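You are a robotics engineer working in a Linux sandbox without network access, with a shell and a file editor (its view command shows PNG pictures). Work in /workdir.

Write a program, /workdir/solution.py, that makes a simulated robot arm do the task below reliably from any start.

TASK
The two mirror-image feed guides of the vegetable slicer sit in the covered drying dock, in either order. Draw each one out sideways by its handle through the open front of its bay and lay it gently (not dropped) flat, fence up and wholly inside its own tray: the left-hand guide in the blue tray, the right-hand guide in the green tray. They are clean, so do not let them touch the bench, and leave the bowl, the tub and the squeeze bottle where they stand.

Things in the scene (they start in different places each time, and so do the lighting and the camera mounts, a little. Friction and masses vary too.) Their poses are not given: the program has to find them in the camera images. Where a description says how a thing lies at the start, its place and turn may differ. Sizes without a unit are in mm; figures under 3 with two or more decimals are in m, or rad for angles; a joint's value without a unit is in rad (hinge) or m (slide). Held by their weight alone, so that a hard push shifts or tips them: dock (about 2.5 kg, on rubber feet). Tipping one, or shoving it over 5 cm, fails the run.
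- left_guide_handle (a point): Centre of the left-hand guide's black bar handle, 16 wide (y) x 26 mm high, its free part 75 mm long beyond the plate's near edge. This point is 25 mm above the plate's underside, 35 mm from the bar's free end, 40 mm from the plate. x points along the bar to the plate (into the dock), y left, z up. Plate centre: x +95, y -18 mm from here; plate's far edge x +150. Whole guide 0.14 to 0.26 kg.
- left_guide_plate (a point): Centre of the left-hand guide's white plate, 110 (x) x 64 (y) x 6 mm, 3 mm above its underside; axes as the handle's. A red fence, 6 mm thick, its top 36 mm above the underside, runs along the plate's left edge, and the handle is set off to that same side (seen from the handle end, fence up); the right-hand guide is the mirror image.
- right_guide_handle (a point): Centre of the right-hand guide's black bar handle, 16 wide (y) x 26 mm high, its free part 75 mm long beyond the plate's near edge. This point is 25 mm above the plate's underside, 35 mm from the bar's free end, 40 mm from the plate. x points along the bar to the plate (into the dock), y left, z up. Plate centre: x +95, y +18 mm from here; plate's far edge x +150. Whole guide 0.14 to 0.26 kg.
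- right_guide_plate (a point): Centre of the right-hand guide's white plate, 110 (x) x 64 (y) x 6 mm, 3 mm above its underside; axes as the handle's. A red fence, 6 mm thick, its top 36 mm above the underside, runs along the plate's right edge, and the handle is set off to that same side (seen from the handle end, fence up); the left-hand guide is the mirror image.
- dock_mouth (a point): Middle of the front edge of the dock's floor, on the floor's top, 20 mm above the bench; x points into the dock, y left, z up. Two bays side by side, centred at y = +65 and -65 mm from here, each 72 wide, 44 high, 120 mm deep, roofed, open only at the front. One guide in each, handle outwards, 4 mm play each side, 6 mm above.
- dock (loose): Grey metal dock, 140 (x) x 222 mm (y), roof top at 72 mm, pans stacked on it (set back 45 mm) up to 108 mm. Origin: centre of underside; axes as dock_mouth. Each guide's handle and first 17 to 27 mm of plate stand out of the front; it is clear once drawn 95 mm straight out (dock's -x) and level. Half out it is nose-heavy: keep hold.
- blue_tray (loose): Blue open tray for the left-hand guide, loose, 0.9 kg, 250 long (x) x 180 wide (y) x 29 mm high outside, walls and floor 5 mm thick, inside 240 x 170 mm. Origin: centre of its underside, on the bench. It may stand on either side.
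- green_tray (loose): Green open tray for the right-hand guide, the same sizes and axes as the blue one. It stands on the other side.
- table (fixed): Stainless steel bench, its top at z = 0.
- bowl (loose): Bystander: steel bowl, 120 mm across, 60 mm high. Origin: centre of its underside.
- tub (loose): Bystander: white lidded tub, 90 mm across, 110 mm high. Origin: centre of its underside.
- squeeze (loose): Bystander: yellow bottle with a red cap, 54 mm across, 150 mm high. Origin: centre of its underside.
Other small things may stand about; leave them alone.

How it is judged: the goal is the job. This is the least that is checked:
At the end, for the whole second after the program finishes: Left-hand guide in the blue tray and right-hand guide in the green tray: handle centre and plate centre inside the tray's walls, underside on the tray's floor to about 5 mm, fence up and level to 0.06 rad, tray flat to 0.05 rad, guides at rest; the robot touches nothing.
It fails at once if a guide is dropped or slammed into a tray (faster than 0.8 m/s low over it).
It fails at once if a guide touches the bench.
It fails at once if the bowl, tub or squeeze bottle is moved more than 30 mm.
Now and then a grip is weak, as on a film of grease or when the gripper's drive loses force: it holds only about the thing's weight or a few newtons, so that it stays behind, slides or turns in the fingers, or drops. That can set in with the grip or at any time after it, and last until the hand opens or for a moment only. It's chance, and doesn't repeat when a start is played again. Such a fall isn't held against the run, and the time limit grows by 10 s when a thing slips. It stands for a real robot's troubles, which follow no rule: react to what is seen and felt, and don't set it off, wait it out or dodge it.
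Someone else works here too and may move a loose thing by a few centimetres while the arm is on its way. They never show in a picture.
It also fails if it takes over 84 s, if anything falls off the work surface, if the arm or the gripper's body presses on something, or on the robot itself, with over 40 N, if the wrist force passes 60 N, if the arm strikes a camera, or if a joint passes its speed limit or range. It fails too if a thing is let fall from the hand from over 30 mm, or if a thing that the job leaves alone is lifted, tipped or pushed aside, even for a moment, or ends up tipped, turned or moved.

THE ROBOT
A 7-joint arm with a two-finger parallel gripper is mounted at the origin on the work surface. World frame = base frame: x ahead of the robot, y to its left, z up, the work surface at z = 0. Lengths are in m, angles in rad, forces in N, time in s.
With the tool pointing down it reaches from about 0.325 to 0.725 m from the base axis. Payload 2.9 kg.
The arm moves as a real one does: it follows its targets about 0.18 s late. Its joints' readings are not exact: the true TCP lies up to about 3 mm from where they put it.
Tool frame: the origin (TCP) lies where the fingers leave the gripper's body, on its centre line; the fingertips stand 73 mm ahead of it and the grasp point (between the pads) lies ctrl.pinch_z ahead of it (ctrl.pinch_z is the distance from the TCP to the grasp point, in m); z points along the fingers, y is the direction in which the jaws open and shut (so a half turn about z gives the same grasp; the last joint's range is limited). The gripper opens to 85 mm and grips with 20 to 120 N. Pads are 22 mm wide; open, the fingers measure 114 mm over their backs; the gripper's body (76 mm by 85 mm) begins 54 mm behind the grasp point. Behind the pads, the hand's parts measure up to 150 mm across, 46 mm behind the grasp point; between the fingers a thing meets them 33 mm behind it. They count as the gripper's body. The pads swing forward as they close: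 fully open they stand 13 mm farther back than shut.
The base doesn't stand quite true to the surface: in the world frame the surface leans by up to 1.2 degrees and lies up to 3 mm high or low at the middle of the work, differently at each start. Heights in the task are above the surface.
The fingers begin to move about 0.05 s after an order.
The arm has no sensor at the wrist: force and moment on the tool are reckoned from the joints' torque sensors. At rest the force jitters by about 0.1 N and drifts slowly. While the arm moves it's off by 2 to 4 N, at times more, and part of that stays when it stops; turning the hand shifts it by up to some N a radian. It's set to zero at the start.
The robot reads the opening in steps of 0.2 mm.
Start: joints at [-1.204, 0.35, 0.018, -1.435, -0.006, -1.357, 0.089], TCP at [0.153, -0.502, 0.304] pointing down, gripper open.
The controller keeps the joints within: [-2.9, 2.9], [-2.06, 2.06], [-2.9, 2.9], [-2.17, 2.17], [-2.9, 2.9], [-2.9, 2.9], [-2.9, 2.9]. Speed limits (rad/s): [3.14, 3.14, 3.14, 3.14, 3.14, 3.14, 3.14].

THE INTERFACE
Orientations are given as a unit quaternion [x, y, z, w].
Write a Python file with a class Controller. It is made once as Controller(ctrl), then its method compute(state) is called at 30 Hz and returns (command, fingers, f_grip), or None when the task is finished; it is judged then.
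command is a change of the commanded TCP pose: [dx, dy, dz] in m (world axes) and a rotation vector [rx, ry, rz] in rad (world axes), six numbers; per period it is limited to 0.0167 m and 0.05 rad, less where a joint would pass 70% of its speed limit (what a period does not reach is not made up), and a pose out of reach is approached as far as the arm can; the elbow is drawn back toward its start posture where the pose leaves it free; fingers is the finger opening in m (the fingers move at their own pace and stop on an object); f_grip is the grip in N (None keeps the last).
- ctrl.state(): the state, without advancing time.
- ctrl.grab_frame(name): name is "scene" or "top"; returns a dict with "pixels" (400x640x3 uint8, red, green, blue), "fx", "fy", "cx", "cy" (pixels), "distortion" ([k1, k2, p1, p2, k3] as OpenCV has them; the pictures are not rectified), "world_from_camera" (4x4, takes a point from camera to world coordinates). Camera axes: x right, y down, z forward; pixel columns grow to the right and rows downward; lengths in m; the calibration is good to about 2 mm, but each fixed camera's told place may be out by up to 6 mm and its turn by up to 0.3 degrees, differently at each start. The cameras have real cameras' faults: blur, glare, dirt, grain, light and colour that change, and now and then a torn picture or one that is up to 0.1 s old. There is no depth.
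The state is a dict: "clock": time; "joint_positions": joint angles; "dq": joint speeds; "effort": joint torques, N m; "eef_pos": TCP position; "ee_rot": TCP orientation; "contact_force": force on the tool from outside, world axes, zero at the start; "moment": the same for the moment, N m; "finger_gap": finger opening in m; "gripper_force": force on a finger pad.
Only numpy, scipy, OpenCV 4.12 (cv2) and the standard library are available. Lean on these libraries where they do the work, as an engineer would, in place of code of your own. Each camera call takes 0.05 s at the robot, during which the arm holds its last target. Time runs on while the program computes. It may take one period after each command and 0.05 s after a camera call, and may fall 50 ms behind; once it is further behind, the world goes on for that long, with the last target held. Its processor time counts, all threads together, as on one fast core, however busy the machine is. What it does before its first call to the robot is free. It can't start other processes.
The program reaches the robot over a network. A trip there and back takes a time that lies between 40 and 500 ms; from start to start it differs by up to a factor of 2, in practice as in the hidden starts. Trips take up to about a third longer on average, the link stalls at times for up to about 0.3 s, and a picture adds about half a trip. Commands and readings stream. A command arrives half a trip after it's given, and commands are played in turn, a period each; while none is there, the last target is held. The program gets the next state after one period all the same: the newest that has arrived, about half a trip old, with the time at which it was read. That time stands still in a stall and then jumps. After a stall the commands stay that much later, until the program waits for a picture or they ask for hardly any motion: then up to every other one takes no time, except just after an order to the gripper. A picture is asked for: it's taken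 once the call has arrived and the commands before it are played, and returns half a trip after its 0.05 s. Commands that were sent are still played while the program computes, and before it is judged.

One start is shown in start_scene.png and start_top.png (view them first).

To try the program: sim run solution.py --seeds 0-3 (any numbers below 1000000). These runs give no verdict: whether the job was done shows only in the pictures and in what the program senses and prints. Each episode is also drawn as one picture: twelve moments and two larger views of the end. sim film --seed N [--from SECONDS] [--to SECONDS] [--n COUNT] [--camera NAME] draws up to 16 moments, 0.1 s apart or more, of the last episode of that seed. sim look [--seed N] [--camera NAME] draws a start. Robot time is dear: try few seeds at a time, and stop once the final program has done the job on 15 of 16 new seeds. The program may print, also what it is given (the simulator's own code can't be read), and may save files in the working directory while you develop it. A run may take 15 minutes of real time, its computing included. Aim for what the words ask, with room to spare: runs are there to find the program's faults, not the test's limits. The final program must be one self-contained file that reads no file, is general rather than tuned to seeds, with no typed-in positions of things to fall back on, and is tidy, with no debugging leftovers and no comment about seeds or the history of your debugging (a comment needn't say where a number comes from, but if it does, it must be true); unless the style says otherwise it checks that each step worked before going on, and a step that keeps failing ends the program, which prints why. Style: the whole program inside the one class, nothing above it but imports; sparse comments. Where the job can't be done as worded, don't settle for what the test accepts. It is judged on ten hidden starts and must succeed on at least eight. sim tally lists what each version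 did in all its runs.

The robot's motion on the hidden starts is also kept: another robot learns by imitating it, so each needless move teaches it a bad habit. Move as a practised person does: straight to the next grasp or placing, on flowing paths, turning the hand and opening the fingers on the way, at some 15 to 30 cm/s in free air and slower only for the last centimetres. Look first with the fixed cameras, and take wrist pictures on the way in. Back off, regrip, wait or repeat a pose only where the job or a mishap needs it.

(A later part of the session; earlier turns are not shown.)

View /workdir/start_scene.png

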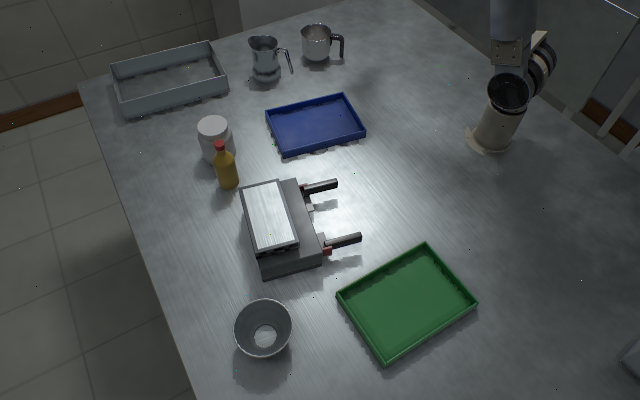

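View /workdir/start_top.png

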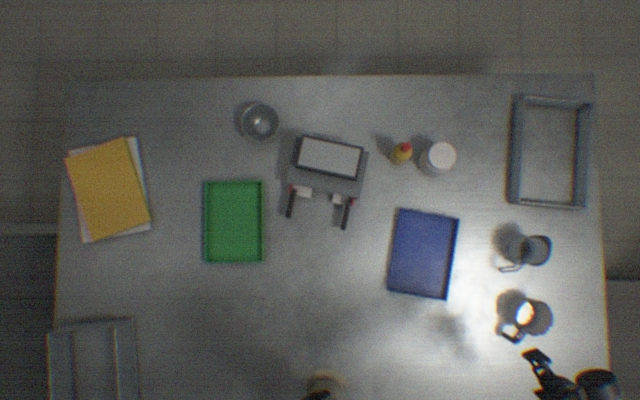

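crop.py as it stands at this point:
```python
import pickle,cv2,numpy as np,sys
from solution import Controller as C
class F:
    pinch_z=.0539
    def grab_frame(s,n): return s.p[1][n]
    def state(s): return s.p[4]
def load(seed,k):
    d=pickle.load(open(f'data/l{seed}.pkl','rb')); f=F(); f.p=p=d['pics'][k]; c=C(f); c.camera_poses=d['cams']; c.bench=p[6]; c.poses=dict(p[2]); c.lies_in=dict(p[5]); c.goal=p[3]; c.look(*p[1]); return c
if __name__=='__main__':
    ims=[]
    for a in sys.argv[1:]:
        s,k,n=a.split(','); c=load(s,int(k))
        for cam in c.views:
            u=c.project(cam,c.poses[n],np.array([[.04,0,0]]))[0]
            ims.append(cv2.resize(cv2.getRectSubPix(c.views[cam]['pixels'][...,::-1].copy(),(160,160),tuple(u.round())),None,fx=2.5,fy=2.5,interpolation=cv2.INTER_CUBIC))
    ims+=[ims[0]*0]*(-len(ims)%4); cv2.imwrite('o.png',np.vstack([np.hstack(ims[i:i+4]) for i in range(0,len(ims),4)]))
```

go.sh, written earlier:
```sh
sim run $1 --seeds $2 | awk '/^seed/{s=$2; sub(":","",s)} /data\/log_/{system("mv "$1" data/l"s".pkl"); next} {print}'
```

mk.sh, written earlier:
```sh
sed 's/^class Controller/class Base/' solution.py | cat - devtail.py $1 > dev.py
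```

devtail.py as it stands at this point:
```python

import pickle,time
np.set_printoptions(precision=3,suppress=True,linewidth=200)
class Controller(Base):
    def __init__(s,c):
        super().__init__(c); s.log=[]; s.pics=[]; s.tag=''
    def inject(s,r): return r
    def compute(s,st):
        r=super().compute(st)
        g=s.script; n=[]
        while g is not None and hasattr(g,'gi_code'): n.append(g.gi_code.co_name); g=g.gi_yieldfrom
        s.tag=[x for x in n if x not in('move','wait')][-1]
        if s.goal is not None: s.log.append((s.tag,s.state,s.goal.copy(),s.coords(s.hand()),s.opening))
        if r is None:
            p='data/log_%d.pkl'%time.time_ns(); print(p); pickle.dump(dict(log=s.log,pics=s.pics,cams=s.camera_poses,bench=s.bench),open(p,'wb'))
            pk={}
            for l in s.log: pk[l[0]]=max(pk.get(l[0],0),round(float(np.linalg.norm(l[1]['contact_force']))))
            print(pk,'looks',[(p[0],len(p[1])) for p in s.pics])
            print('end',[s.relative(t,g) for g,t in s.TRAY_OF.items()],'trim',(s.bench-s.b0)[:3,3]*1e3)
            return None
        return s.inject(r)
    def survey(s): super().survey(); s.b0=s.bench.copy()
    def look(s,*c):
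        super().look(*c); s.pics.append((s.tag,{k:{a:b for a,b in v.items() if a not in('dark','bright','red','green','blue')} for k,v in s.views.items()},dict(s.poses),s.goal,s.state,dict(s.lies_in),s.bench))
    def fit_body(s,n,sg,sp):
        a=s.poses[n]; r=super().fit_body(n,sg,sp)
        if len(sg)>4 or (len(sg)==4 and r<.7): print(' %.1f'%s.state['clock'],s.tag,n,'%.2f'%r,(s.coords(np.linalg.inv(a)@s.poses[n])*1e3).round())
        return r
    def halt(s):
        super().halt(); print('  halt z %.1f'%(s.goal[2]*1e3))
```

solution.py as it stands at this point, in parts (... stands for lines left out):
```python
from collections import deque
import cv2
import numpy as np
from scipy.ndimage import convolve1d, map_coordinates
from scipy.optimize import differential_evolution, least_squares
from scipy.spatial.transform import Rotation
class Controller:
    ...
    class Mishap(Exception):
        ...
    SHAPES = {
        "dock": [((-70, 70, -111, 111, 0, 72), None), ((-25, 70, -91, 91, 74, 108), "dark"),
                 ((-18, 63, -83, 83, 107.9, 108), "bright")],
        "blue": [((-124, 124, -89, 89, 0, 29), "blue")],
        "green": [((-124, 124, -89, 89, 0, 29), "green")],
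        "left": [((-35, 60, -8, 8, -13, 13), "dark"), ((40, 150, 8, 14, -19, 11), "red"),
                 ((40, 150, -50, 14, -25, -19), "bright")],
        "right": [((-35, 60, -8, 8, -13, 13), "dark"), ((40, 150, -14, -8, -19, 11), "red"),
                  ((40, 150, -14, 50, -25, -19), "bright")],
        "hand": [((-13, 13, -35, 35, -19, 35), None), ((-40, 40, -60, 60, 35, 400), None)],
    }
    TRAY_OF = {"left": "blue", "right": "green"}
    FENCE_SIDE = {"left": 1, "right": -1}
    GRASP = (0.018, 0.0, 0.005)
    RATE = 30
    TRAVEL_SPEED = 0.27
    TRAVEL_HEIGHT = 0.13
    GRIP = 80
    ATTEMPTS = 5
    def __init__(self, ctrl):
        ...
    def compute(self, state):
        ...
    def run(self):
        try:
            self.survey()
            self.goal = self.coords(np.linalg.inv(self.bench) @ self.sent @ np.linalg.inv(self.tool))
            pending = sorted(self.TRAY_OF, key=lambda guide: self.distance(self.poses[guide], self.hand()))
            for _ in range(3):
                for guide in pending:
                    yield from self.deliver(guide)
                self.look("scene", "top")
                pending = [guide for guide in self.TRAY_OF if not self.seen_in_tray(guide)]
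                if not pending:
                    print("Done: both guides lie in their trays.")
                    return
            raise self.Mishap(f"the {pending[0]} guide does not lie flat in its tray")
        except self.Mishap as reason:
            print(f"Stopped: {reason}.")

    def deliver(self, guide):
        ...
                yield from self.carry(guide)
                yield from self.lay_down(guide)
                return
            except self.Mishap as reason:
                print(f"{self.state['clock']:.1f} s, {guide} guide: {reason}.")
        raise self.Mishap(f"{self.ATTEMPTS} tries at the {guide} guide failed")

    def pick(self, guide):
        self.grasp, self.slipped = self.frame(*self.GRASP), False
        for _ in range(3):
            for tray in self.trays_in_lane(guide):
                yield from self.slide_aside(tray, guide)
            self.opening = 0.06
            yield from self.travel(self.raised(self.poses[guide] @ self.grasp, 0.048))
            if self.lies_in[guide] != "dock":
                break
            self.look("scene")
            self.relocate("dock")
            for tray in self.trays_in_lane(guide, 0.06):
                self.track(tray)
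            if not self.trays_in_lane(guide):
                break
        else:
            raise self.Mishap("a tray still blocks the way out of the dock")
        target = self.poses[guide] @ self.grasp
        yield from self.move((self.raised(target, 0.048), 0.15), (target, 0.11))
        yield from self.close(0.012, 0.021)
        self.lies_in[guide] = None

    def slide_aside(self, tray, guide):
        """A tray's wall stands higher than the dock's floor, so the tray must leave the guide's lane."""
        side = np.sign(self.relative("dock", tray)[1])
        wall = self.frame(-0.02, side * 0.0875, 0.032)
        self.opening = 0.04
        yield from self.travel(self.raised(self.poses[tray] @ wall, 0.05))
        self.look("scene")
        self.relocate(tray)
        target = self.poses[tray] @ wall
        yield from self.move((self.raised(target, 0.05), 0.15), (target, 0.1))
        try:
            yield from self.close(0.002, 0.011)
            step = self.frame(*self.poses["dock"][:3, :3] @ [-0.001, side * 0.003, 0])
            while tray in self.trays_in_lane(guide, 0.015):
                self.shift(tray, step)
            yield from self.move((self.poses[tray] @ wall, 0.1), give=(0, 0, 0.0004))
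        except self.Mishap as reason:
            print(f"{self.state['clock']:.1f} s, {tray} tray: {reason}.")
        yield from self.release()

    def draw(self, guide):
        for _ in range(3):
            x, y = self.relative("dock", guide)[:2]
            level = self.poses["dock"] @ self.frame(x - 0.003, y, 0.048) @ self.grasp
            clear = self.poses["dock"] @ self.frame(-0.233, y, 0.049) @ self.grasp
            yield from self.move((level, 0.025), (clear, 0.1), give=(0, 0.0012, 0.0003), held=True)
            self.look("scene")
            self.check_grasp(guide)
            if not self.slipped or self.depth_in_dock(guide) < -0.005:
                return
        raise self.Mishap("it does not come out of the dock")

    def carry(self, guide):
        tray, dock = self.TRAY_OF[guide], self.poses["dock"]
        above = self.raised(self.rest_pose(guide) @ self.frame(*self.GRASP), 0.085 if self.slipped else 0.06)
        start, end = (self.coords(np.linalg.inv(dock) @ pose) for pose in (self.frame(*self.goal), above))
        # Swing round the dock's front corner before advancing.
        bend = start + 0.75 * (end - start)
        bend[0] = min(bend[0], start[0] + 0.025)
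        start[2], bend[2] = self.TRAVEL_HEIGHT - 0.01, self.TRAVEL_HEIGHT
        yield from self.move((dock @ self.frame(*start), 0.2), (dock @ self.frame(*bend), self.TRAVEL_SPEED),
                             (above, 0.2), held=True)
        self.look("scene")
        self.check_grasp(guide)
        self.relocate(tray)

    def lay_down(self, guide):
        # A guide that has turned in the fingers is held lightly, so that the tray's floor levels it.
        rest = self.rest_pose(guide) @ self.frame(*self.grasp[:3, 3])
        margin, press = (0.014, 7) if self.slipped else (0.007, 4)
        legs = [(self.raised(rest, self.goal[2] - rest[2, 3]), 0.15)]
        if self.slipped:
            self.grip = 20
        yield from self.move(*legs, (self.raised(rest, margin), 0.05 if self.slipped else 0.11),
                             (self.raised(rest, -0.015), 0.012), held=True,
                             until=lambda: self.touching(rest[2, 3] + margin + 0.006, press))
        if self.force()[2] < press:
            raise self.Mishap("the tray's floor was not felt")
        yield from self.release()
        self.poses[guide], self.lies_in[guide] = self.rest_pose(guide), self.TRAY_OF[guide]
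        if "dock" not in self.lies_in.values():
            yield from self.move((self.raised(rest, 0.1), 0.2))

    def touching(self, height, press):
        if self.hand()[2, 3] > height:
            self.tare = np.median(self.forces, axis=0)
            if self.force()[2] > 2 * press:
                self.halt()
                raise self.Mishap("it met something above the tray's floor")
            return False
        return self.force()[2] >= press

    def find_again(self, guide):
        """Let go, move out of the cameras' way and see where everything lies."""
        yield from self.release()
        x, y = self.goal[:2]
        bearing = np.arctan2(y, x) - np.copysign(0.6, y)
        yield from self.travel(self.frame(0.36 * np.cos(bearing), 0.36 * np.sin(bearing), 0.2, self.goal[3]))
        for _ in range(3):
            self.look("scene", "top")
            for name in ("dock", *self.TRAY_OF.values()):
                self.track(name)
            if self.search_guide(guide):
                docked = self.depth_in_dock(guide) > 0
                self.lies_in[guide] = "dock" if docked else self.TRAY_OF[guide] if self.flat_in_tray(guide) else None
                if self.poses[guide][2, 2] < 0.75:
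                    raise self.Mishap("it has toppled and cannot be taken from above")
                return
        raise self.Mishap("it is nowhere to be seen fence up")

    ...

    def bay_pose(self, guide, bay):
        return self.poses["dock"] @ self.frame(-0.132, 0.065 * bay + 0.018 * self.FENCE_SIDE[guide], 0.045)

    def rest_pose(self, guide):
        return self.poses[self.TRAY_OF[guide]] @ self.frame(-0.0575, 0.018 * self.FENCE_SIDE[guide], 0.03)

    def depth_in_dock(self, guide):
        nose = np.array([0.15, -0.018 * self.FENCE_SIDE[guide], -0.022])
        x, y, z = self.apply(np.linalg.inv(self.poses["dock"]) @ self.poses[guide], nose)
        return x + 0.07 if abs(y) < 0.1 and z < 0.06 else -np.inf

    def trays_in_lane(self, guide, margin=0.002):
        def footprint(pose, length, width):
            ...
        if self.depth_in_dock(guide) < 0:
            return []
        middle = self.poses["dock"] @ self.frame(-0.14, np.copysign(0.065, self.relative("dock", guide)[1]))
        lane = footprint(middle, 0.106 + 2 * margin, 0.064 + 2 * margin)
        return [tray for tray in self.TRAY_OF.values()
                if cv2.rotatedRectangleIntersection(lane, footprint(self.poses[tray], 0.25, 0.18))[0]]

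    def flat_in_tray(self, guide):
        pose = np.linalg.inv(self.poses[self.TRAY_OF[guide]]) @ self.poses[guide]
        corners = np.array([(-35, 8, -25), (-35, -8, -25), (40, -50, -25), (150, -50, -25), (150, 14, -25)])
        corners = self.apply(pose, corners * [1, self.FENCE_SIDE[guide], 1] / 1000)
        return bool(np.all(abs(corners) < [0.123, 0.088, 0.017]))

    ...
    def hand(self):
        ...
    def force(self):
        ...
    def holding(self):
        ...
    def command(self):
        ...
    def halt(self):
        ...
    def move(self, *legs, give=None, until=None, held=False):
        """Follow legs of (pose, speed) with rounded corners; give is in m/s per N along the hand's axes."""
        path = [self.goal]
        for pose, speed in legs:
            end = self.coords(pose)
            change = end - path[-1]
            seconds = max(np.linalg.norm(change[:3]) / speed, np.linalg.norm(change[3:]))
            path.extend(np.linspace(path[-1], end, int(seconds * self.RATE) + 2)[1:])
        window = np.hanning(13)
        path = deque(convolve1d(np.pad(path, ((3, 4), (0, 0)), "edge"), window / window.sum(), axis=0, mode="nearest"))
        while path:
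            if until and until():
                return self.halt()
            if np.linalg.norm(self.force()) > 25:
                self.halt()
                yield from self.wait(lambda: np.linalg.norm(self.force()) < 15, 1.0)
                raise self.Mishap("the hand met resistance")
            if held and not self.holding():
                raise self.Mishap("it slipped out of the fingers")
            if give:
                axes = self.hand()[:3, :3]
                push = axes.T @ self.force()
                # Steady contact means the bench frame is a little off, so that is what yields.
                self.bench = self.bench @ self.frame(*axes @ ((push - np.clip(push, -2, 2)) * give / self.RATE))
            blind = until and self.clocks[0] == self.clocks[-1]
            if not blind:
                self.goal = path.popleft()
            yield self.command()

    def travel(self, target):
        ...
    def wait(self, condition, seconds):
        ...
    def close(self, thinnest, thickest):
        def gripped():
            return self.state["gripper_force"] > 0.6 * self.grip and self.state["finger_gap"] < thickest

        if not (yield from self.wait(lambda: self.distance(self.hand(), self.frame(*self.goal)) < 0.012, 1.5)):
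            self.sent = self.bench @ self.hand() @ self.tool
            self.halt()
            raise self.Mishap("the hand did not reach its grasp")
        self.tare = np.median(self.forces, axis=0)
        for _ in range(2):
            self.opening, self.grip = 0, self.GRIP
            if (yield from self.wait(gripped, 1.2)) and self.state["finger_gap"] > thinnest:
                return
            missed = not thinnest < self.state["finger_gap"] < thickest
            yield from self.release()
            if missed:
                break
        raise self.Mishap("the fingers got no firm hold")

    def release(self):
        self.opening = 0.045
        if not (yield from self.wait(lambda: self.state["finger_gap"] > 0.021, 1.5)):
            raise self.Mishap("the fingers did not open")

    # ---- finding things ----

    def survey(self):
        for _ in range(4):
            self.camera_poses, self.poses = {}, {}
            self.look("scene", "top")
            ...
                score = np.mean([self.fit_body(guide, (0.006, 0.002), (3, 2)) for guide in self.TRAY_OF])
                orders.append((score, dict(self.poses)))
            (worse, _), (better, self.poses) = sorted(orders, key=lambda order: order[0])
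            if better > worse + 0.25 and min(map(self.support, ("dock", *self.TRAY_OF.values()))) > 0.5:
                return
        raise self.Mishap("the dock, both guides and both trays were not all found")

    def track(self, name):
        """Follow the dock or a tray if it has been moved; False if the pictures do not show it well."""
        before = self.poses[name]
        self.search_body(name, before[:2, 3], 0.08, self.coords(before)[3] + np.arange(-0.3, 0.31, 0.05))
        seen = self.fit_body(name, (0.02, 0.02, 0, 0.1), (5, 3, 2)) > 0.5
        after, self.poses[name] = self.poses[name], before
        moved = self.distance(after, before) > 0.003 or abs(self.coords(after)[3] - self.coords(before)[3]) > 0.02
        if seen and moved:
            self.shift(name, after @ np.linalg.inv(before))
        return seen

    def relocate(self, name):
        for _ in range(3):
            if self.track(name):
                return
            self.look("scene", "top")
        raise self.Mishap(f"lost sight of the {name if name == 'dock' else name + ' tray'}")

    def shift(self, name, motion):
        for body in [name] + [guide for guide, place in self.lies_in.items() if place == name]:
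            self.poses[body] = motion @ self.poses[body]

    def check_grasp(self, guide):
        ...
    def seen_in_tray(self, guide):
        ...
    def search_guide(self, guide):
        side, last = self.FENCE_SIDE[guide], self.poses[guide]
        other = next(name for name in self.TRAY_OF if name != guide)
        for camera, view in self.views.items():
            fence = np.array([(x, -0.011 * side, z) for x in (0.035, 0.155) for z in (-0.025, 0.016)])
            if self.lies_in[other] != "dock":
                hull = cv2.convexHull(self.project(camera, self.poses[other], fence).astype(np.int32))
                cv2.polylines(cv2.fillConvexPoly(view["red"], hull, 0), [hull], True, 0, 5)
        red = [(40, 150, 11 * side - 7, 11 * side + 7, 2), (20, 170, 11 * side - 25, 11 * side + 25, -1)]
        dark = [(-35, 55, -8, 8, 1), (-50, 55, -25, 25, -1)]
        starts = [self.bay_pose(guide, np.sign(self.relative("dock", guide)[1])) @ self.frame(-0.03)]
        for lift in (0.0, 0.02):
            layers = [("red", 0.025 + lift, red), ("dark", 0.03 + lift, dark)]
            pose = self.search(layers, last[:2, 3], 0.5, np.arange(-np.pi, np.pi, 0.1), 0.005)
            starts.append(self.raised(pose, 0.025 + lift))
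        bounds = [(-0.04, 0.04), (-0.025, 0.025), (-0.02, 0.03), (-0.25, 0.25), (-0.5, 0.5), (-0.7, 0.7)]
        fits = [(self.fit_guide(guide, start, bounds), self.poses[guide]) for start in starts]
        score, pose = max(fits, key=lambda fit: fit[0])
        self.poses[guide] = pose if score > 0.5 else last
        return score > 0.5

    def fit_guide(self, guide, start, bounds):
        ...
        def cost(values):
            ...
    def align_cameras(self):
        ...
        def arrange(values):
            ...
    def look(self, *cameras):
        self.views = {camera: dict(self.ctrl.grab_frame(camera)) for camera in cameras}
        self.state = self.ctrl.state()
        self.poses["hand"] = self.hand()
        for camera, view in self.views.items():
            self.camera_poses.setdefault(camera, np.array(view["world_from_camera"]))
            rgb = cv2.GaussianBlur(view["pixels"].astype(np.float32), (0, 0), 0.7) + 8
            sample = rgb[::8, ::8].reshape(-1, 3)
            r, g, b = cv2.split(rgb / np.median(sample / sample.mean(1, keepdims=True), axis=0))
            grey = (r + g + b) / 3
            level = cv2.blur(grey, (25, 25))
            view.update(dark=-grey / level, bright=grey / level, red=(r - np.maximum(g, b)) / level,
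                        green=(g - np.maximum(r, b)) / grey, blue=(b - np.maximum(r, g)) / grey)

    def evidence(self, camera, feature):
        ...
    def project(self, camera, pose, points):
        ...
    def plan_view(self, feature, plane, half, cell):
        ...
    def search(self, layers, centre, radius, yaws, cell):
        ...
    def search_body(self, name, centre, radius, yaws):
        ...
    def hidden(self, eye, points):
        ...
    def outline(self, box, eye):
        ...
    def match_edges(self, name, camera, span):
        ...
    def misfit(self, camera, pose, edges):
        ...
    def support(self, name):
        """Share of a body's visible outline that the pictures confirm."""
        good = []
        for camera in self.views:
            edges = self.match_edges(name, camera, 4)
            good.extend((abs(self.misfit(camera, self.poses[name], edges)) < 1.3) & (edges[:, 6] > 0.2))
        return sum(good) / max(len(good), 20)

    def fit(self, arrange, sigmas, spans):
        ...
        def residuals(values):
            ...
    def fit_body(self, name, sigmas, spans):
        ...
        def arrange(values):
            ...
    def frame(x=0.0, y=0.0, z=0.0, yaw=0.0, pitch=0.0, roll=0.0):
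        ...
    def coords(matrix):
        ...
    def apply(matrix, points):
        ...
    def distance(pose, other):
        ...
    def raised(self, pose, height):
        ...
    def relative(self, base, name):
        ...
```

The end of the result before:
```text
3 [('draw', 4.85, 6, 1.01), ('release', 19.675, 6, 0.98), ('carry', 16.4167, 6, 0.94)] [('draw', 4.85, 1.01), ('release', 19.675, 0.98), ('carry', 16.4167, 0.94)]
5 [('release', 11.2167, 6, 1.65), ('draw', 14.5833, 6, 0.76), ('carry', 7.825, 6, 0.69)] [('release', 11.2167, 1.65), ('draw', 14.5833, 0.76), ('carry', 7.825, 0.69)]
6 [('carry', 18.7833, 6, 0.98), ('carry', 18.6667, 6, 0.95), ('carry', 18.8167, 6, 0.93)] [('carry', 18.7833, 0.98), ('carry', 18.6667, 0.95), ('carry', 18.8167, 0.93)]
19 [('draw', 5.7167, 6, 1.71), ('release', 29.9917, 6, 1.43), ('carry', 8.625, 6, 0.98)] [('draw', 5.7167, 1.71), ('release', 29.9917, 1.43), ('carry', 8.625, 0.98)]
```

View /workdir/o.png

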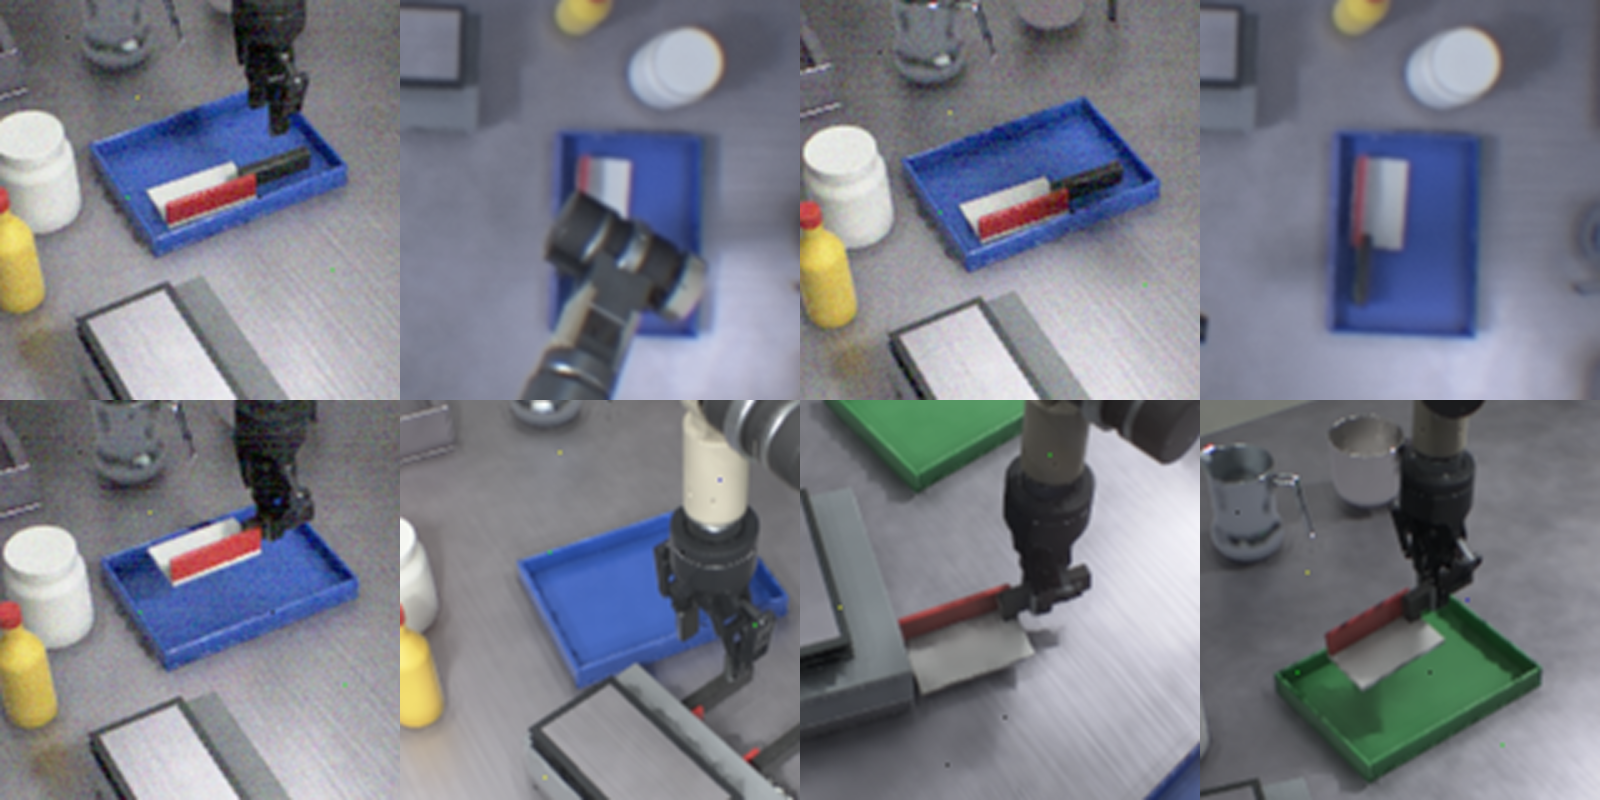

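```bash
cd /workdir; cat > ed.py <<'E'
class Ed:
    def __init__(s): s.t=open('solution.py').read()
    def r(s,a,b):
        assert s.t.count(a)==1,(s.t.count(a),a); s.t=s.t.replace(a,b)
    def f(s,name,new):
        import re
        a=s.t.index(f'    def {name}('); b=a+10+re.search(r'\n    (def |# ----|@)',s.t[a+10:]).start()
        s.t=s.t[:a]+new.strip('\n')+'\n'+s.t[b:]
    def w(s): open('solution.py','w').write(s.t)
E
python3 - <<'E'
from ed import Ed
e=Ed()
e.r('''view.update(dark=-grey / level, bright=grey / level, red=(r - np.maximum(g, b)) / level,
                        green=(g - np.maximum(r, b)) / grey, blue=(b - np.maximum(r, g)) / grey)''','''view.update(dark=-np.maximum.reduce([r, g, b]) / level, bright=np.minimum.reduce([r, g, b]) / level,
                        red=(r - np.maximum(g, b)) / level, green=(g - np.maximum(r, b)) / grey,
                        blue=(b - np.maximum(r, g)) / grey)''')
e.f('track','''
    def track(self, name):
        """Follow the dock or a tray if it has been moved; False if the pictures do not show it well."""
        before, sigmas = self.poses[name], (0.03, 0.03, 0, 0.1)
        score, after = self.fit_body(name, sigmas, (4, 2)), self.poses[name]
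        seen = score > 0.6
        if score < 0.85:
            self.search_body(name, before[:2, 3], 0.08, self.coords(before)[3] + np.arange(-0.3, 0.31, 0.05))
            rival = self.fit_body(name, sigmas, (5, 3, 2) if name == "dock" else (14, 8, 4, 2))
            if rival > score + 0.05:
                seen, after = rival > 0.6, self.poses[name]
        self.poses[name] = before
        moved = self.distance(after, before) > 0.003 or abs(self.coords(after)[3] - self.coords(before)[3]) > 0.02
        if seen and moved:
            self.shift(name, after @ np.linalg.inv(before))
        return seen
''')
e.r("edges)) < 1.3)","edges)) < 1.6)")
e.w()
E
cat > t3.py <<'E'
from crop import *
import time
np.set_printoptions(precision=2,suppress=True,linewidth=200); rng=np.random.default_rng(0)
for s in sys.argv[1:]:
    d=pickle.load(open(f'data/l{s}.pkl','rb'))
    for k,p in enumerate(d['pics'][:11]):
        if k==0: continue
        c=load(s,k); P=dict(c.poses)
        if len(p[1])==1 and p[0]!='draw':
            n='dock'
            if p[0]=='carry':
                g=[g for g in c.TRAY_OF if c.lies_in[g] is None][0]; n=c.TRAY_OF[g]; P[g]=P['hand']@c.frame(-.018,0,-.005)
            c.poses=dict(P); c.track(n); ref=c.poses[n]; sup=c.support(n); er=[]; t=time.process_time()
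            for _ in range(12):
                c.poses=dict(P); c.poses[n]=ref; c.shift(n,ref@c.frame(*rng.uniform(-.04,.04,2),0,rng.uniform(-.15,.15)*rng.integers(2))@np.linalg.inv(ref)); ok=c.track(n); er.append(round(c.distance(ref,c.poses[n])*1e3) if ok else -1)
            print(s,k,n,'%.2f'%sup,er,'%.3f'%((time.process_time()-t)/12))
        elif len(p[1])==2 and p[0] in('lay_down','travel'):
            for g in c.TRAY_OF:
                c=load(s,k); t=time.process_time(); ok=c.search_guide(g); print(s,k,g,ok,'%.2f'%c.support(g),(c.relative(c.TRAY_OF[g],g)*1e3).round(),'%.2f'%(time.process_time()-t))
E
OMP_NUM_THREADS=1 python3 t3.py 2 3 4 5 6 19
python3 - <<'E'
import pickle,numpy as np
from scipy.spatial.transform import Rotation as R
np.set_printoptions(precision=1,suppress=True,linewidth=200)
for s in (2,3,4,5,6,19):
    L=pickle.load(open(f'/workdir/data/l{s}.pkl','rb'))['log']
    W=np.array([np.r_[R.from_euler('z',-l[3][3]).apply(l[1]['contact_force'])[1],l[1]['moment'][2]*10] for l in L])
    for k in range(1,len(L)):
        if L[k][0]=='draw'!=L[k-1][0]: print(s,(W[k:k+40:3]-np.median(W[k-24:k-12],0)).T)
E
```

```text
2 1 dock 0.88 [0, 0, 0, 0, 0, 1, 0, 0, 0, 0, 0, 1] 0.036
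2 3 blue 1.00 [1, 0, 0, 0, 0, 0, 0, 0, 0, 0, 0, 0] 0.024
2 4 dock 0.88 [0, 0, 0, 0, 0, 0, 1, 0, 0, 0, 0, 0] 0.038
2 6 green 0.81 [1, 1, 1, 1, 1, 1, 1, 1, 3, 1, 1, 2] 0.021
2 7 left True 0.87 [-55.  18.  31.  16. -49.   1.] 0.54
2 7 right True 0.85 [-57. -12.  43. -64.  81. -58.] 0.55
3 1 dock 0.98 [0, 0, 0, 0, 0, 0, 0, 0, 0, 0, 0, 0] 0.046
3 3 blue 0.86 [3, 0, 0, 0, 0, 0, 0, 0, 0, 0, 0, 0] 0.031
3 4 dock 0.97 [0, 0, 0, 0, 0, 0, 0, 0, 0, 0, 0, 0] 0.043
3 6 green 1.00 [0, 0, 0, 0, 0, 0, 0, 0, 0, 0, 0, 0] 0.030
3 7 left True 0.94 [-55.   9.  29.  43. -20. -16.] 0.53
3 7 right True 0.80 [-58. -19.  29.  18. -29. -82.] 0.53
4 1 dock 0.92 [0, 0, 1, 0, 0, 0, 0, 0, 0, 0, 0, 0] 0.036
4 3 blue 0.92 [0, 0, 0, 0, 0, 0, 0, 0, 0, 0, 0, 0] 0.032
4 4 dock 0.92 [0, 0, 0, 1, 0, 0, 0, 0, 0, 2, 0, 0] 0.035
4 7 green 0.99 [1, 1, 1, 1, 1, 1, 1, 1, 1, 1, 1, 1] 0.025
4 8 left True 0.94 [-54.  20.  31. -15. -49. -15.] 0.53
4 8 right True 0.84 [-60. -17.  32. -12. -15.  11.] 0.51
5 1 dock 0.97 [0, 0, 0, 0, 0, 0, 0, 0, 0, 0, 0, 1] 0.037
5 3 green 0.76 [7, 7, 7, 7, 7, 7, 7, 7, 7, 7, 7, 7] 0.036
5 4 dock 0.97 [0, 0, 2, 0, 2, 0, 0, 0, 0, 0, 0, 0] 0.034
5 6 blue 0.88 [1, 1, 2, 1, 1, 2, 2, 2, 1, 1, 2, 1] 0.028
5 7 left False 0.83 [-58.  18.  30.  -0.   0.   0.] 0.54
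5 7 right True 0.82 [-57. -20.  26.  31. -45. -43.] 0.55
5 8 left True 0.86 [-57.  52.  28. -45. -13. -14.] 0.56
5 8 right True 0.83 [-57. -20.  26.  31. -47. -35.] 0.54
5 9 left True 0.88 [-58.  52.  28. -44. -16. -15.] 0.52
5 9 right True 0.82 [-57. -20.  26.  32. -55. -44.] 0.50
5 10 left True 0.86 [-58.  52.  28. -50. -11. -13.] 0.54
5 10 right True 0.83 [-57. -20.  26.  31. -50. -46.] 0.53
6 1 dock 1.00 [0, 0, 0, 0, 0, 0, 0, 0, 0, 0, 0, 0] 0.043
6 3 green 0.77 [1, 1, 1, 6, 1, 1, 1, 2, 1, 1, 1, 1] 0.035
6 4 dock 0.98 [1, 0, 0, 0, 0, 0, 0, 0, 0, 2, 0, 0] 0.037
6 6 blue 0.91 [0, 0, 0, 0, 0, 0, 0, 0, 0, 0, 0, 0] 0.034
6 7 left True 0.82 [-57.  18.  31.   8. -14.  -6.] 0.54
6 7 right True 0.90 [-55. -32.  24.  34. -74. -10.] 0.54
19 1 dock 0.94 [0, 0, 0, 0, 0, 0, 1, 0, 0, 0, 0, 0] 0.038
19 3 green 0.81 [0, 0, 0, 0, 0, 0, 0, 0, 0, 0, 0, 0] 0.035
19 4 green 0.87 [0, 0, 0, 0, 0, 0, 0, 0, 0, 0, 0, 0] 0.034
19 6 dock 0.93 [0, 0, 0, 0, 0, 0, 0, 0, 0, 0, 0, 0] 0.041
19 7 dock 0.93 [0, 0, 0, 0, 0, 0, 0, 0, 0, 0, 0, 0] 0.036
19 9 blue 0.99 [1, 1, 1, 1, 1, 1, 1, 1, 1, 1, 1, 1] 0.025
19 10 left True 0.79 [-59.  13.  26.  30. -52. -18.] 0.51
19 10 right True 0.84 [-53. -12.  26.  21. -29. -55.] 0.52
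2 [[ 0.8  1.   0.4  0.4  0.7  0.7  0.7  0.5 -0.6 -0.1 -0.2  0.5  0.4 -0.2]
 [-0.8 -1.2 -1.2 -1.4 -1.7 -1.3 -1.3 -0.5  1.1 -0.1  0.1 -0.3  1.3  0.5]]
2 [[ 1.1  1.   0.8  1.3  1.6  1.6  1.6 -0.9  0.1 -0.5 -0.9  0.2 -0.9 -0.9]
 [-0.5 -0.5 -0.5 -0.5 -0.6 -0.5 -0.2  1.6  1.2  1.3  1.3  0.5  1.4  1.2]]
3 [[ 3.9  1.1  1.3  1.2  1.3  1.3  0.6  0.5  0.1 -0.2 -0.2 -0.6  1.1  0.4]
 [ 1.1  0.4  0.4  0.3  0.7  0.8  0.3  0.3  0.3  0.  -0.  -0.   0.6  0.3]]
3 [[-0.2  0.2  0.1  0.   0.2  0.2  0.3 -0.2 -0.3 -0.9  0.6 -0.3  0.6 -1.1]
 [ 0.2  0.2  0.2  0.1  0.2  0.2  0.3  0.2 -0.  -0.2  0.3 -0.   0.4 -0.3]]
4 [[-3.  -0.5 -0.2 -0.3 -0.2  0.5 -0.2 -0.4 -1.9 -0.2  0.1 -0.8 -0.3 -0.7]
 [-0.4  0.   0.  -0.1 -0.4 -0.5 -0.3  0.3  1.2  0.3  0.3  0.8  1.   0.9]]
4 [[-0.2  0.7  0.6  0.4  0.5  0.2  0.6  0.5  1.   1.1  0.1 -0.1 -0.2  0.3]
 [-0.6 -0.5 -0.3 -0.4 -0.4 -0.5 -0.   0.3 -0.4  0.1  0.4  0.2  0.5 -0.3]]
5 [[ 1.4  1.   1.   0.9  0.9  0.  -0.5  0.1 -0.5  0.8  0.8  0.1 -0.1  0.3]
 [-3.5 -1.9 -1.7 -2.  -2.1 -1.9 -1.2 -2.9 -0.8 -3.1 -3.2 -1.4 -2.6 -1.6]]
5 [[ 1.6  0.8  0.7  0.9  1.6  2.4  1.2  1.7  0.4  0.1  0.2 -0.4  0.6  0.5]
 [-0.   0.2  0.8  0.7  1.4  1.  -0.1 -2.1 -2.5 -0.8 -2.6 -0.6 -2.9 -1.3]]
6 [[ 0.7  0.4  0.5  1.   1.   0.3  0.3  0.7  1.   1.   0.8  0.2  1.4  0.7]
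 [-2.9 -1.  -0.9 -2.6 -2.  -1.   1.6 -1.1  2.   0.   1.3  1.9 -0.4 -0. ]]
6 [[ 0.4  0.9  0.9  0.8  0.7  0.5  0.  -0.3 -0.5 -1.6 -0.7  0.2 -0.2 -0.2]
 [ 1.6  1.3  1.3  0.7  1.   0.7  1.1  0.5  2.4  3.8  1.3  0.7  2.1  2.1]]
19 [[-1.7 -1.2 -1.3 -1.9 -1.4 -0.8 -0.6 -0.1  0.5 -0.9  0.4  0.6  0.  -0.2]
 [ 0.4  0.7  1.4  1.7  1.1  1.1  0.7 -0.2 -0.1  0.4 -0.3 -0.5 -0.1  0.1]]
19 [[ 0.4  0.  -0.4 -1.  -0.7  0.1  0.7  0.9 -0.1 -1.  -0.1 -0.5 -0.3 -1.1]
 [ 0.8 -0.  -0.4 -0.6 -0.6 -0.4  0.9 -0.4  0.2  0.8 -0.3 -0.2 -0.3  0.3]]
```

```bash
cd /workdir; python3 - <<'E'
from ed import Ed
e=Ed()
e.f('pick','''
    def pick(self, guide):
        self.grasp, self.slipped = self.frame(*self.GRASP), False
        for _ in range(3):
            for tray, blocked in self.obstructions(guide):
                yield from self.slide_aside(tray, blocked)
            self.opening = 0.06 if self.lies_in[guide] == "dock" else 0.04
            yield from self.travel(self.poses[guide] @ self.grasp @ self.frame(z=0.048))
            if self.lies_in[guide] != "dock":
                break
            self.look("scene")
            self.relocate("dock")
            for tray, _ in self.obstructions(guide, 0.05):
                self.track(tray)
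            if not self.obstructions(guide):
                break
        else:
            raise self.Mishap("a tray still blocks the way out of the dock")
        target = self.poses[guide] @ self.grasp
        yield from self.move((target @ self.frame(z=0.048), 0.12), (target, 0.11))
        yield from self.close(0.016)
        self.lies_in[guide] = None
''')
e.r("self.close(0.002, 0.011)","self.close(0.005)")
e.r('''            level = self.poses["dock"] @ self.frame(x - 0.003, y, 0.048) @ self.grasp
            clear = self.poses["dock"] @ self.frame(-0.233, y, 0.049) @ self.grasp
            yield from self.move((level, 0.025), (clear, 0.1), give=(0, 0.0012, 0.0003), held=True)''',
'''            lifted = self.poses["dock"] @ self.frame(x - 0.003, y, 0.0495) @ self.grasp
            clear = self.poses["dock"] @ self.frame(-0.234, y, 0.048) @ self.grasp
            yield from self.move((lifted, 0.025), (clear, 0.11), give=(0, 0.002, 0.0003), held=True)''')
e.r("np.clip(push, -2, 2)","np.clip(push, [-2, -1.5, -4], 1.5)")
e.r('''                self.bench = self.bench @ self.frame(*axes @ ((push - np.clip(push, [-2, -1.5, -4], 1.5)) * give / self.RATE))''',
'''                self.bench = self.bench @ self.frame(*axes @ (push * give / self.RATE))''')
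e.r('''                push = axes.T @ self.force()
''','''                push = axes.T @ self.force()
                push -= np.clip(push, [-1.5, -1.5, -4], 1.5)
''')
e.r("self.raised(self.rest_pose(guide) @ self.frame(*self.GRASP), 0.085","self.raised(self.laying_pose(guide), 0.085")
e.f('lay_down','''
    def lay_down(self, guide):
        def landed():
            if self.hand()[2, 3] > rest[2, 3] + 0.016:
                self.tare = np.median(self.forces, axis=0)
                return self.force()[2] > 7
            return self.force()[2] > 3.5

        rest = self.laying_pose(guide)
        doubt = 0.006 if self.slipped else 0.0
        descent = [(self.goal[2] - rest[2, 3], 0.15), (0.013 + doubt, 0.12), (0.005 + doubt, 0.03), (-0.02, 0.009)]
        legs = [(self.raised(rest, height), speed) for height, speed in descent]
        if not (yield from self.move(*legs, until=landed, held=True)):
            raise self.Mishap("the tray's floor was not felt")
        if self.hand()[2, 3] > rest[2, 3] + 0.016:
            raise self.Mishap("it met something above the tray's floor")
        self.goal[2] += 0.0015
        yield from self.release()
        self.poses[guide], self.lies_in[guide] = self.rest_pose(guide), self.TRAY_OF[guide]
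        if "dock" not in self.lies_in.values():
            yield from self.move((self.raised(rest, 0.1), 0.2))
''')
a=e.t.index('    def touching'); b=e.t.index('    def find_again'); e.t=e.t[:a]+e.t[b:]
e.r('''    def depth_in_dock''','''    def laying_pose(self, guide):
        """Where the hand lays the guide flat, leaning if the guide has turned in the fingers."""
        x, y, z, _, pitch, _ = self.coords(self.grasp)
        return self.rest_pose(guide) @ self.frame(x, y, z, pitch=max(pitch, -0.7))

    def depth_in_dock''')
e.r('''    def flat_in_tray''','''    def obstructions(self, guide, margin=0.002):
        """Trays in this guide's lane, and its own tray where the other guide's handle may overhang it."""
        return [(tray, docked) for docked, place in self.lies_in.items() if place == "dock"
                for tray in self.trays_in_lane(docked, margin) if docked == guide or tray == self.TRAY_OF[guide]]

    def flat_in_tray''')
e.r('''                return self.halt()
''','''                self.halt()
                return True
''')
e.r('''        path = deque(convolve1d(np.pad(path, ((3, 4), (0, 0)), "edge"), window / window.sum(), axis=0, mode="nearest"))
''','''        smooth = convolve1d(np.pad(path, ((2, 3), (0, 0)), "edge"), window / window.sum(), axis=0, mode="nearest")
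        path = deque([*smooth, path[-1]])
''')
e.r("int(seconds * self.RATE) + 2)[1:]","int(seconds * self.RATE + 1.99))[1:]")
e.f('close','''
    def close(self, width):
        def arrived():
            return self.distance(self.hand(), self.frame(*self.goal)) < 0.02

        def around():
            return abs(self.state["finger_gap"] - width) < 0.004

        if not (yield from self.wait(arrived, 1.5)):
            self.sent = self.bench @ self.hand() @ self.tool
            self.halt()
            raise self.Mishap("the hand did not reach its grasp")
        for _ in range(2):
            # The pads meet the thing slowly and lightly: a hard snap would spin the wrist.
            self.grip = 20
            while self.opening > width - 0.004:
                if self.opening > width + 0.016:
                    self.tare = np.median(self.forces, axis=0)
                    self.opening -= 0.003
                self.opening = max(self.opening - 0.002, 0)
                yield self.command()
            self.opening, self.grip = 0, self.GRIP
            if (yield from self.wait(lambda: around() and self.state["gripper_force"] > self.GRIP / 2, 1.0)):
                return
            missed = not around()
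            yield from self.release()
            if missed:
                break
        raise self.Mishap("the fingers got no firm hold")
''')
e.r('''    def release(self):
''','''    def release(self):
        if self.opening == 0:
            for opening in self.state["finger_gap"] + np.linspace(0.0003, 0.002, 5):
                self.opening = opening
                yield self.command()
''')
e.r('''        for _ in range(3):
            self.look("scene", "top")
            for name in''','''        for _ in range(2):
            self.look("scene", "top")
            for name in''')
e.r('''        self.poses[guide] = pose if score > 0.5 else last
''','''        x, y, z, yaw = self.coords(pose)[:4]
        if pose[2, 2] > np.cos(0.11) and z < 0.037:
            pose = self.frame(x, y, 0.028, yaw)
        self.poses[guide] = pose if score > 0.5 else last
''')
e.w()
E
sed -i 's/if len(sg)>4 or (len(sg)==4 and r<.7)/if len(sg)>4 and (r<.65 or abs(s.coords(np.linalg.inv(a)@s.poses[n])[4])>.05 or sg[2]==.01)/; s/print(pk,.looks.*/print(pk,len(s.pics),"looks; min grip",round(min(l[1]["gripper_force"] for l in s.log if l[0] in("draw","carry"))))/' devtail.py
sed -i 's/{print}/\/drawn\/{next} {sub(\/peaks \\(.*limit\\)\/,""); print}/' go.sh
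sh mk.sh; sh go.sh dev.py 7-19
```

```text
seed 7: ran (24.58 s, 0.43 s of it while the program computed)
  : {'wrist_N': 20.64, 'joint_speed': 0.26}
  printed:
      halt z 34.2
      halt z 33.0
    Done: both guides lie in their trays.
    {'travel': 4, 'pick': 4, 'close': 4, 'draw': 10, 'carry': 5, 'lay_down': 4, 'release': 24, 'run': 2} 8 looks; min grip 74
    end [array([-0.055,  0.018,  0.03 ,  0.001, -0.031, -0.023]), array([-0.059, -0.021,  0.03 , -0.007, -0.01 ,  0.02 ])] trim [-0.001  0.009  0.452]
seed 8: ran (28.47 s, 0.82 s of it while the program computed)
  : {'wrist_N': 13.55, 'joint_speed': 0.37}; upsets: ['blue_tray was moved 16 mm at 20.2 s']
  printed:
      halt z 33.0
     18.6 draw left 0.44 [-0. -2.  1.  0.  3. -0.]
     18.9 draw left 0.66 [ -2.   2.   8.  -2.   9. -75.]
     21.2 carry left 0.83 [ 9. -7.  5. -0. 89. -0.]
     21.6 carry left 0.77 [  1.   3.  -0.  -4. -30. -16.]
      halt z 58.3
    22.9 s, left guide: it met something above the tray's floor.
     23.8 carry left 0.73 [ 6.  0.  2. -0. 90. -0.]
     24.2 carry left 0.83 [  2.   3.   3. -12.  31.  -3.]
      halt z 55.8
    Done: both guides lie in their trays.
    {'travel': 7, 'pick': 7, 'close': 7, 'draw': 10, 'carry': 10, 'lay_down': 7, 'release': 14, 'run': 5} 12 looks; min grip 48
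    end [array([-0.054,  0.019,  0.032,  0.005, -0.024, -0.018]), array([-0.06 , -0.026,  0.032, -0.016, -0.008,  0.001])] trim [-0.611  2.105  0.264]
seed 9: ran (24.16 s, 0.49 s of it while the program computed)
  : {'wrist_N': 16.61, 'joint_speed': 0.32}; upsets: ['blue_tray was moved 22 mm at 15.0 s']
  printed:
      halt z 36.3
      halt z 34.5
    Done: both guides lie in their trays.
    {'travel': 4, 'pick': 4, 'close': 4, 'draw': 7, 'carry': 7, 'lay_down': 4, 'release': 18, 'run': 2} 8 looks; min grip 43
    end [array([-0.059,  0.021,  0.031,  0.013, -0.009,  0.   ]), array([-0.057, -0.024,  0.031,  0.004, -0.006,  0.011])] trim [ 0.008 -0.037  0.31 ]
seed 10: ran (24.05 s, 0.55 s of it while the program computed)
  : {'wrist_N': 13.61, 'joint_speed': 0.29}
  printed:
      halt z 31.8
      halt z 38.6
    Done: both guides lie in their trays.
    {'travel': 5, 'pick': 4, 'close': 5, 'draw': 10, 'carry': 7, 'lay_down': 4, 'release': 15, 'run': 2} 8 looks; min grip 77
    end [array([-0.055,  0.021,  0.032,  0.009, -0.028, -0.009]), array([-0.06 , -0.022,  0.031,  0.016, -0.01 ,  0.01 ])] trim [ 0.001 -0.018  0.705]
seed 11: ran (26.03 s, 0.56 s of it while the program computed)
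  : {'wrist_N': 16.23, 'joint_speed': 0.39}
  printed:
      halt z 36.5
     18.4 draw left 0.45 [-1. -2.  2. -0.  1.  0.]
     19.0 draw left 0.62 [ -2.  -3.   6.  33.  56. -61.]
      halt z 47.5
    Done: both guides lie in their trays.
    {'travel': 3, 'pick': 4, 'close': 3, 'draw': 6, 'carry': 6, 'lay_down': 4, 'release': 18, 'run': 1} 9 looks; min grip 79
    end [array([-0.058,  0.017,  0.032,  0.024, -0.028, -0.005]), array([-0.058, -0.025,  0.033,  0.014, -0.031,  0.016])] trim [-0.001  0.     0.105]
seed 12: ran (24.37 s, 0.49 s of it while the program computed)
  : {'wrist_N': 18.62, 'joint_speed': 0.3}
  printed:
      halt z 32.6
      halt z 37.5
    Done: both guides lie in their trays.
    {'travel': 6, 'pick': 3, 'close': 4, 'draw': 10, 'carry': 7, 'lay_down': 3, 'release': 20, 'run': 2} 8 looks; min grip 43
    end [array([-0.056,  0.02 ,  0.03 ,  0.016, -0.034, -0.02 ]), array([-0.061, -0.026,  0.032,  0.02 , -0.015,  0.013])] trim [-0.007 -0.045  0.53 ]
seed 13: ran (25.72 s, 0.59 s of it while the program computed)
  : {'wrist_N': 21.51, 'joint_speed': 0.31}; upsets: ['blue_tray was moved 32 mm at 8.2 s']
  printed:
      halt z 34.8
      halt z 37.3
    Done: both guides lie in their trays.
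    {'travel': 4, 'pick': 4, 'close': 4, 'draw': 13, 'carry': 5, 'lay_down': 5, 'release': 24, 'run': 2} 8 looks; min grip 42
    end [array([-0.057,  0.019,  0.031,  0.022, -0.027, -0.006]), array([-0.061, -0.025,  0.03 ,  0.01 , -0.011,  0.006])] trim [0.005 0.019 0.786]
seed 14: ran (27.33 s, 0.44 s of it while the program computed)
  : {'wrist_N': 16.88, 'joint_speed': 0.36}
  printed:
      halt z 30.7
      halt z 36.5
    Done: both guides lie in their trays.
    {'travel': 6, 'slide_aside': 8, 'close': 3, 'release': 18, 'pick': 2, 'draw': 9, 'carry': 6, 'lay_down': 3, 'run': 2} 9 looks; min grip 73
    end [array([-0.058,  0.02 ,  0.029, -0.023,  0.001, -0.006]), array([-0.06 , -0.014,  0.03 , -0.003, -0.012, -0.034])] trim [-0.006  0.001  1.29 ]
seed 15: ran (24.25 s, 0.62 s of it while the program computed)
  : {'wrist_N': 14.32, 'joint_speed': 0.29}
  printed:
      halt z 35.0
      halt z 35.2
    Done: both guides lie in their trays.
    {'travel': 6, 'pick': 6, 'close': 5, 'draw': 7, 'carry': 5, 'lay_down': 6, 'release': 18, 'run': 4} 8 looks; min grip 47
    end [array([-0.059,  0.019,  0.032, -0.   , -0.019, -0.004]), array([-0.058, -0.024,  0.031, -0.013, -0.001,  0.021])] trim [-0.003 -0.004  0.255]
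seed 16: ran (31.72 s, 1.23 s of it while the program computed)
  : {'wrist_N': 16.82, 'joint_speed': 0.37}; upsets: ['blue_tray was moved 20 mm at 7.9 s']
  printed:
     6.8 draw left 0.61 [  0.  -0.  -0.   0. -10.   0.]
      halt z 32.6
    20.9 s, right guide: lost sight of the green tray.
    23.2 s, right guide: lost sight of the green tray.
    25.6 s, right guide: lost sight of the green tray.
      halt z 36.2
    Done: both guides lie in their trays.
    {'travel': 5, 'pick': 4, 'close': 3, 'draw': 10, 'carry': 6, 'lay_down': 4, 'release': 19, 'run': 2} 21 looks; min grip 43
    end [array([-0.056,  0.02 ,  0.03 ,  0.003, -0.035, -0.005]), array([-0.061, -0.023,  0.028, -0.003, -0.018,  0.008])] trim [-0.002  0.029  0.693]
seed 17: ran (23.15 s, 0.58 s of it while the program computed)
  : {'wrist_N': 11.52, 'joint_speed': 0.33}
  printed:
      halt z 32.7
      halt z 35.0
    Done: both guides lie in their trays.
    {'travel': 6, 'pick': 4, 'close': 4, 'draw': 7, 'carry': 5, 'lay_down': 5, 'release': 14, 'run': 2} 8 looks; min grip 75
    end [array([-0.063,  0.02 ,  0.033,  0.003, -0.018,  0.003]), array([-0.057, -0.019,  0.03 , -0.018,  0.003,  0.006])] trim [-0.002  0.053  0.325]
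seed 18: ran (23.1 s, 0.52 s of it while the program computed)
  : {'wrist_N': 12.3, 'joint_speed': 0.24}; upsets: ['blue_tray was moved 35 mm at 14.1 s']
  printed:
      halt z 35.0
      halt z 33.1
    Done: both guides lie in their trays.
    {'travel': 7, 'pick': 4, 'close': 4, 'draw': 7, 'carry': 6, 'lay_down': 5, 'release': 15, 'run': 3} 8 looks; min grip 40
    end [array([-0.056,  0.021,  0.031, -0.004, -0.015, -0.004]), array([-0.058, -0.019,  0.029, -0.01 , -0.017,  0.014])] trim [-0.004 -0.002  0.345]
seed 19: ran (31.95 s, 0.6 s of it while the program computed)
  : {'wrist_N': 17.01, 'joint_speed': 0.38}
  printed:
      halt z 32.5
      halt z 35.0
    Done: both guides lie in their trays.
    {'travel': 5, 'slide_aside': 8, 'close': 7, 'release': 18, 'pick': 3, 'draw': 10, 'carry': 6, 'lay_down': 4, 'run': 3} 9 looks; min grip 77
    end [array([-0.057,  0.017,  0.03 , -0.007, -0.01 , -0.008]), array([-0.063, -0.015,  0.027,  0.007, -0.016, -0.025])] trim [-0.024  0.187  0.536]
13 run
```

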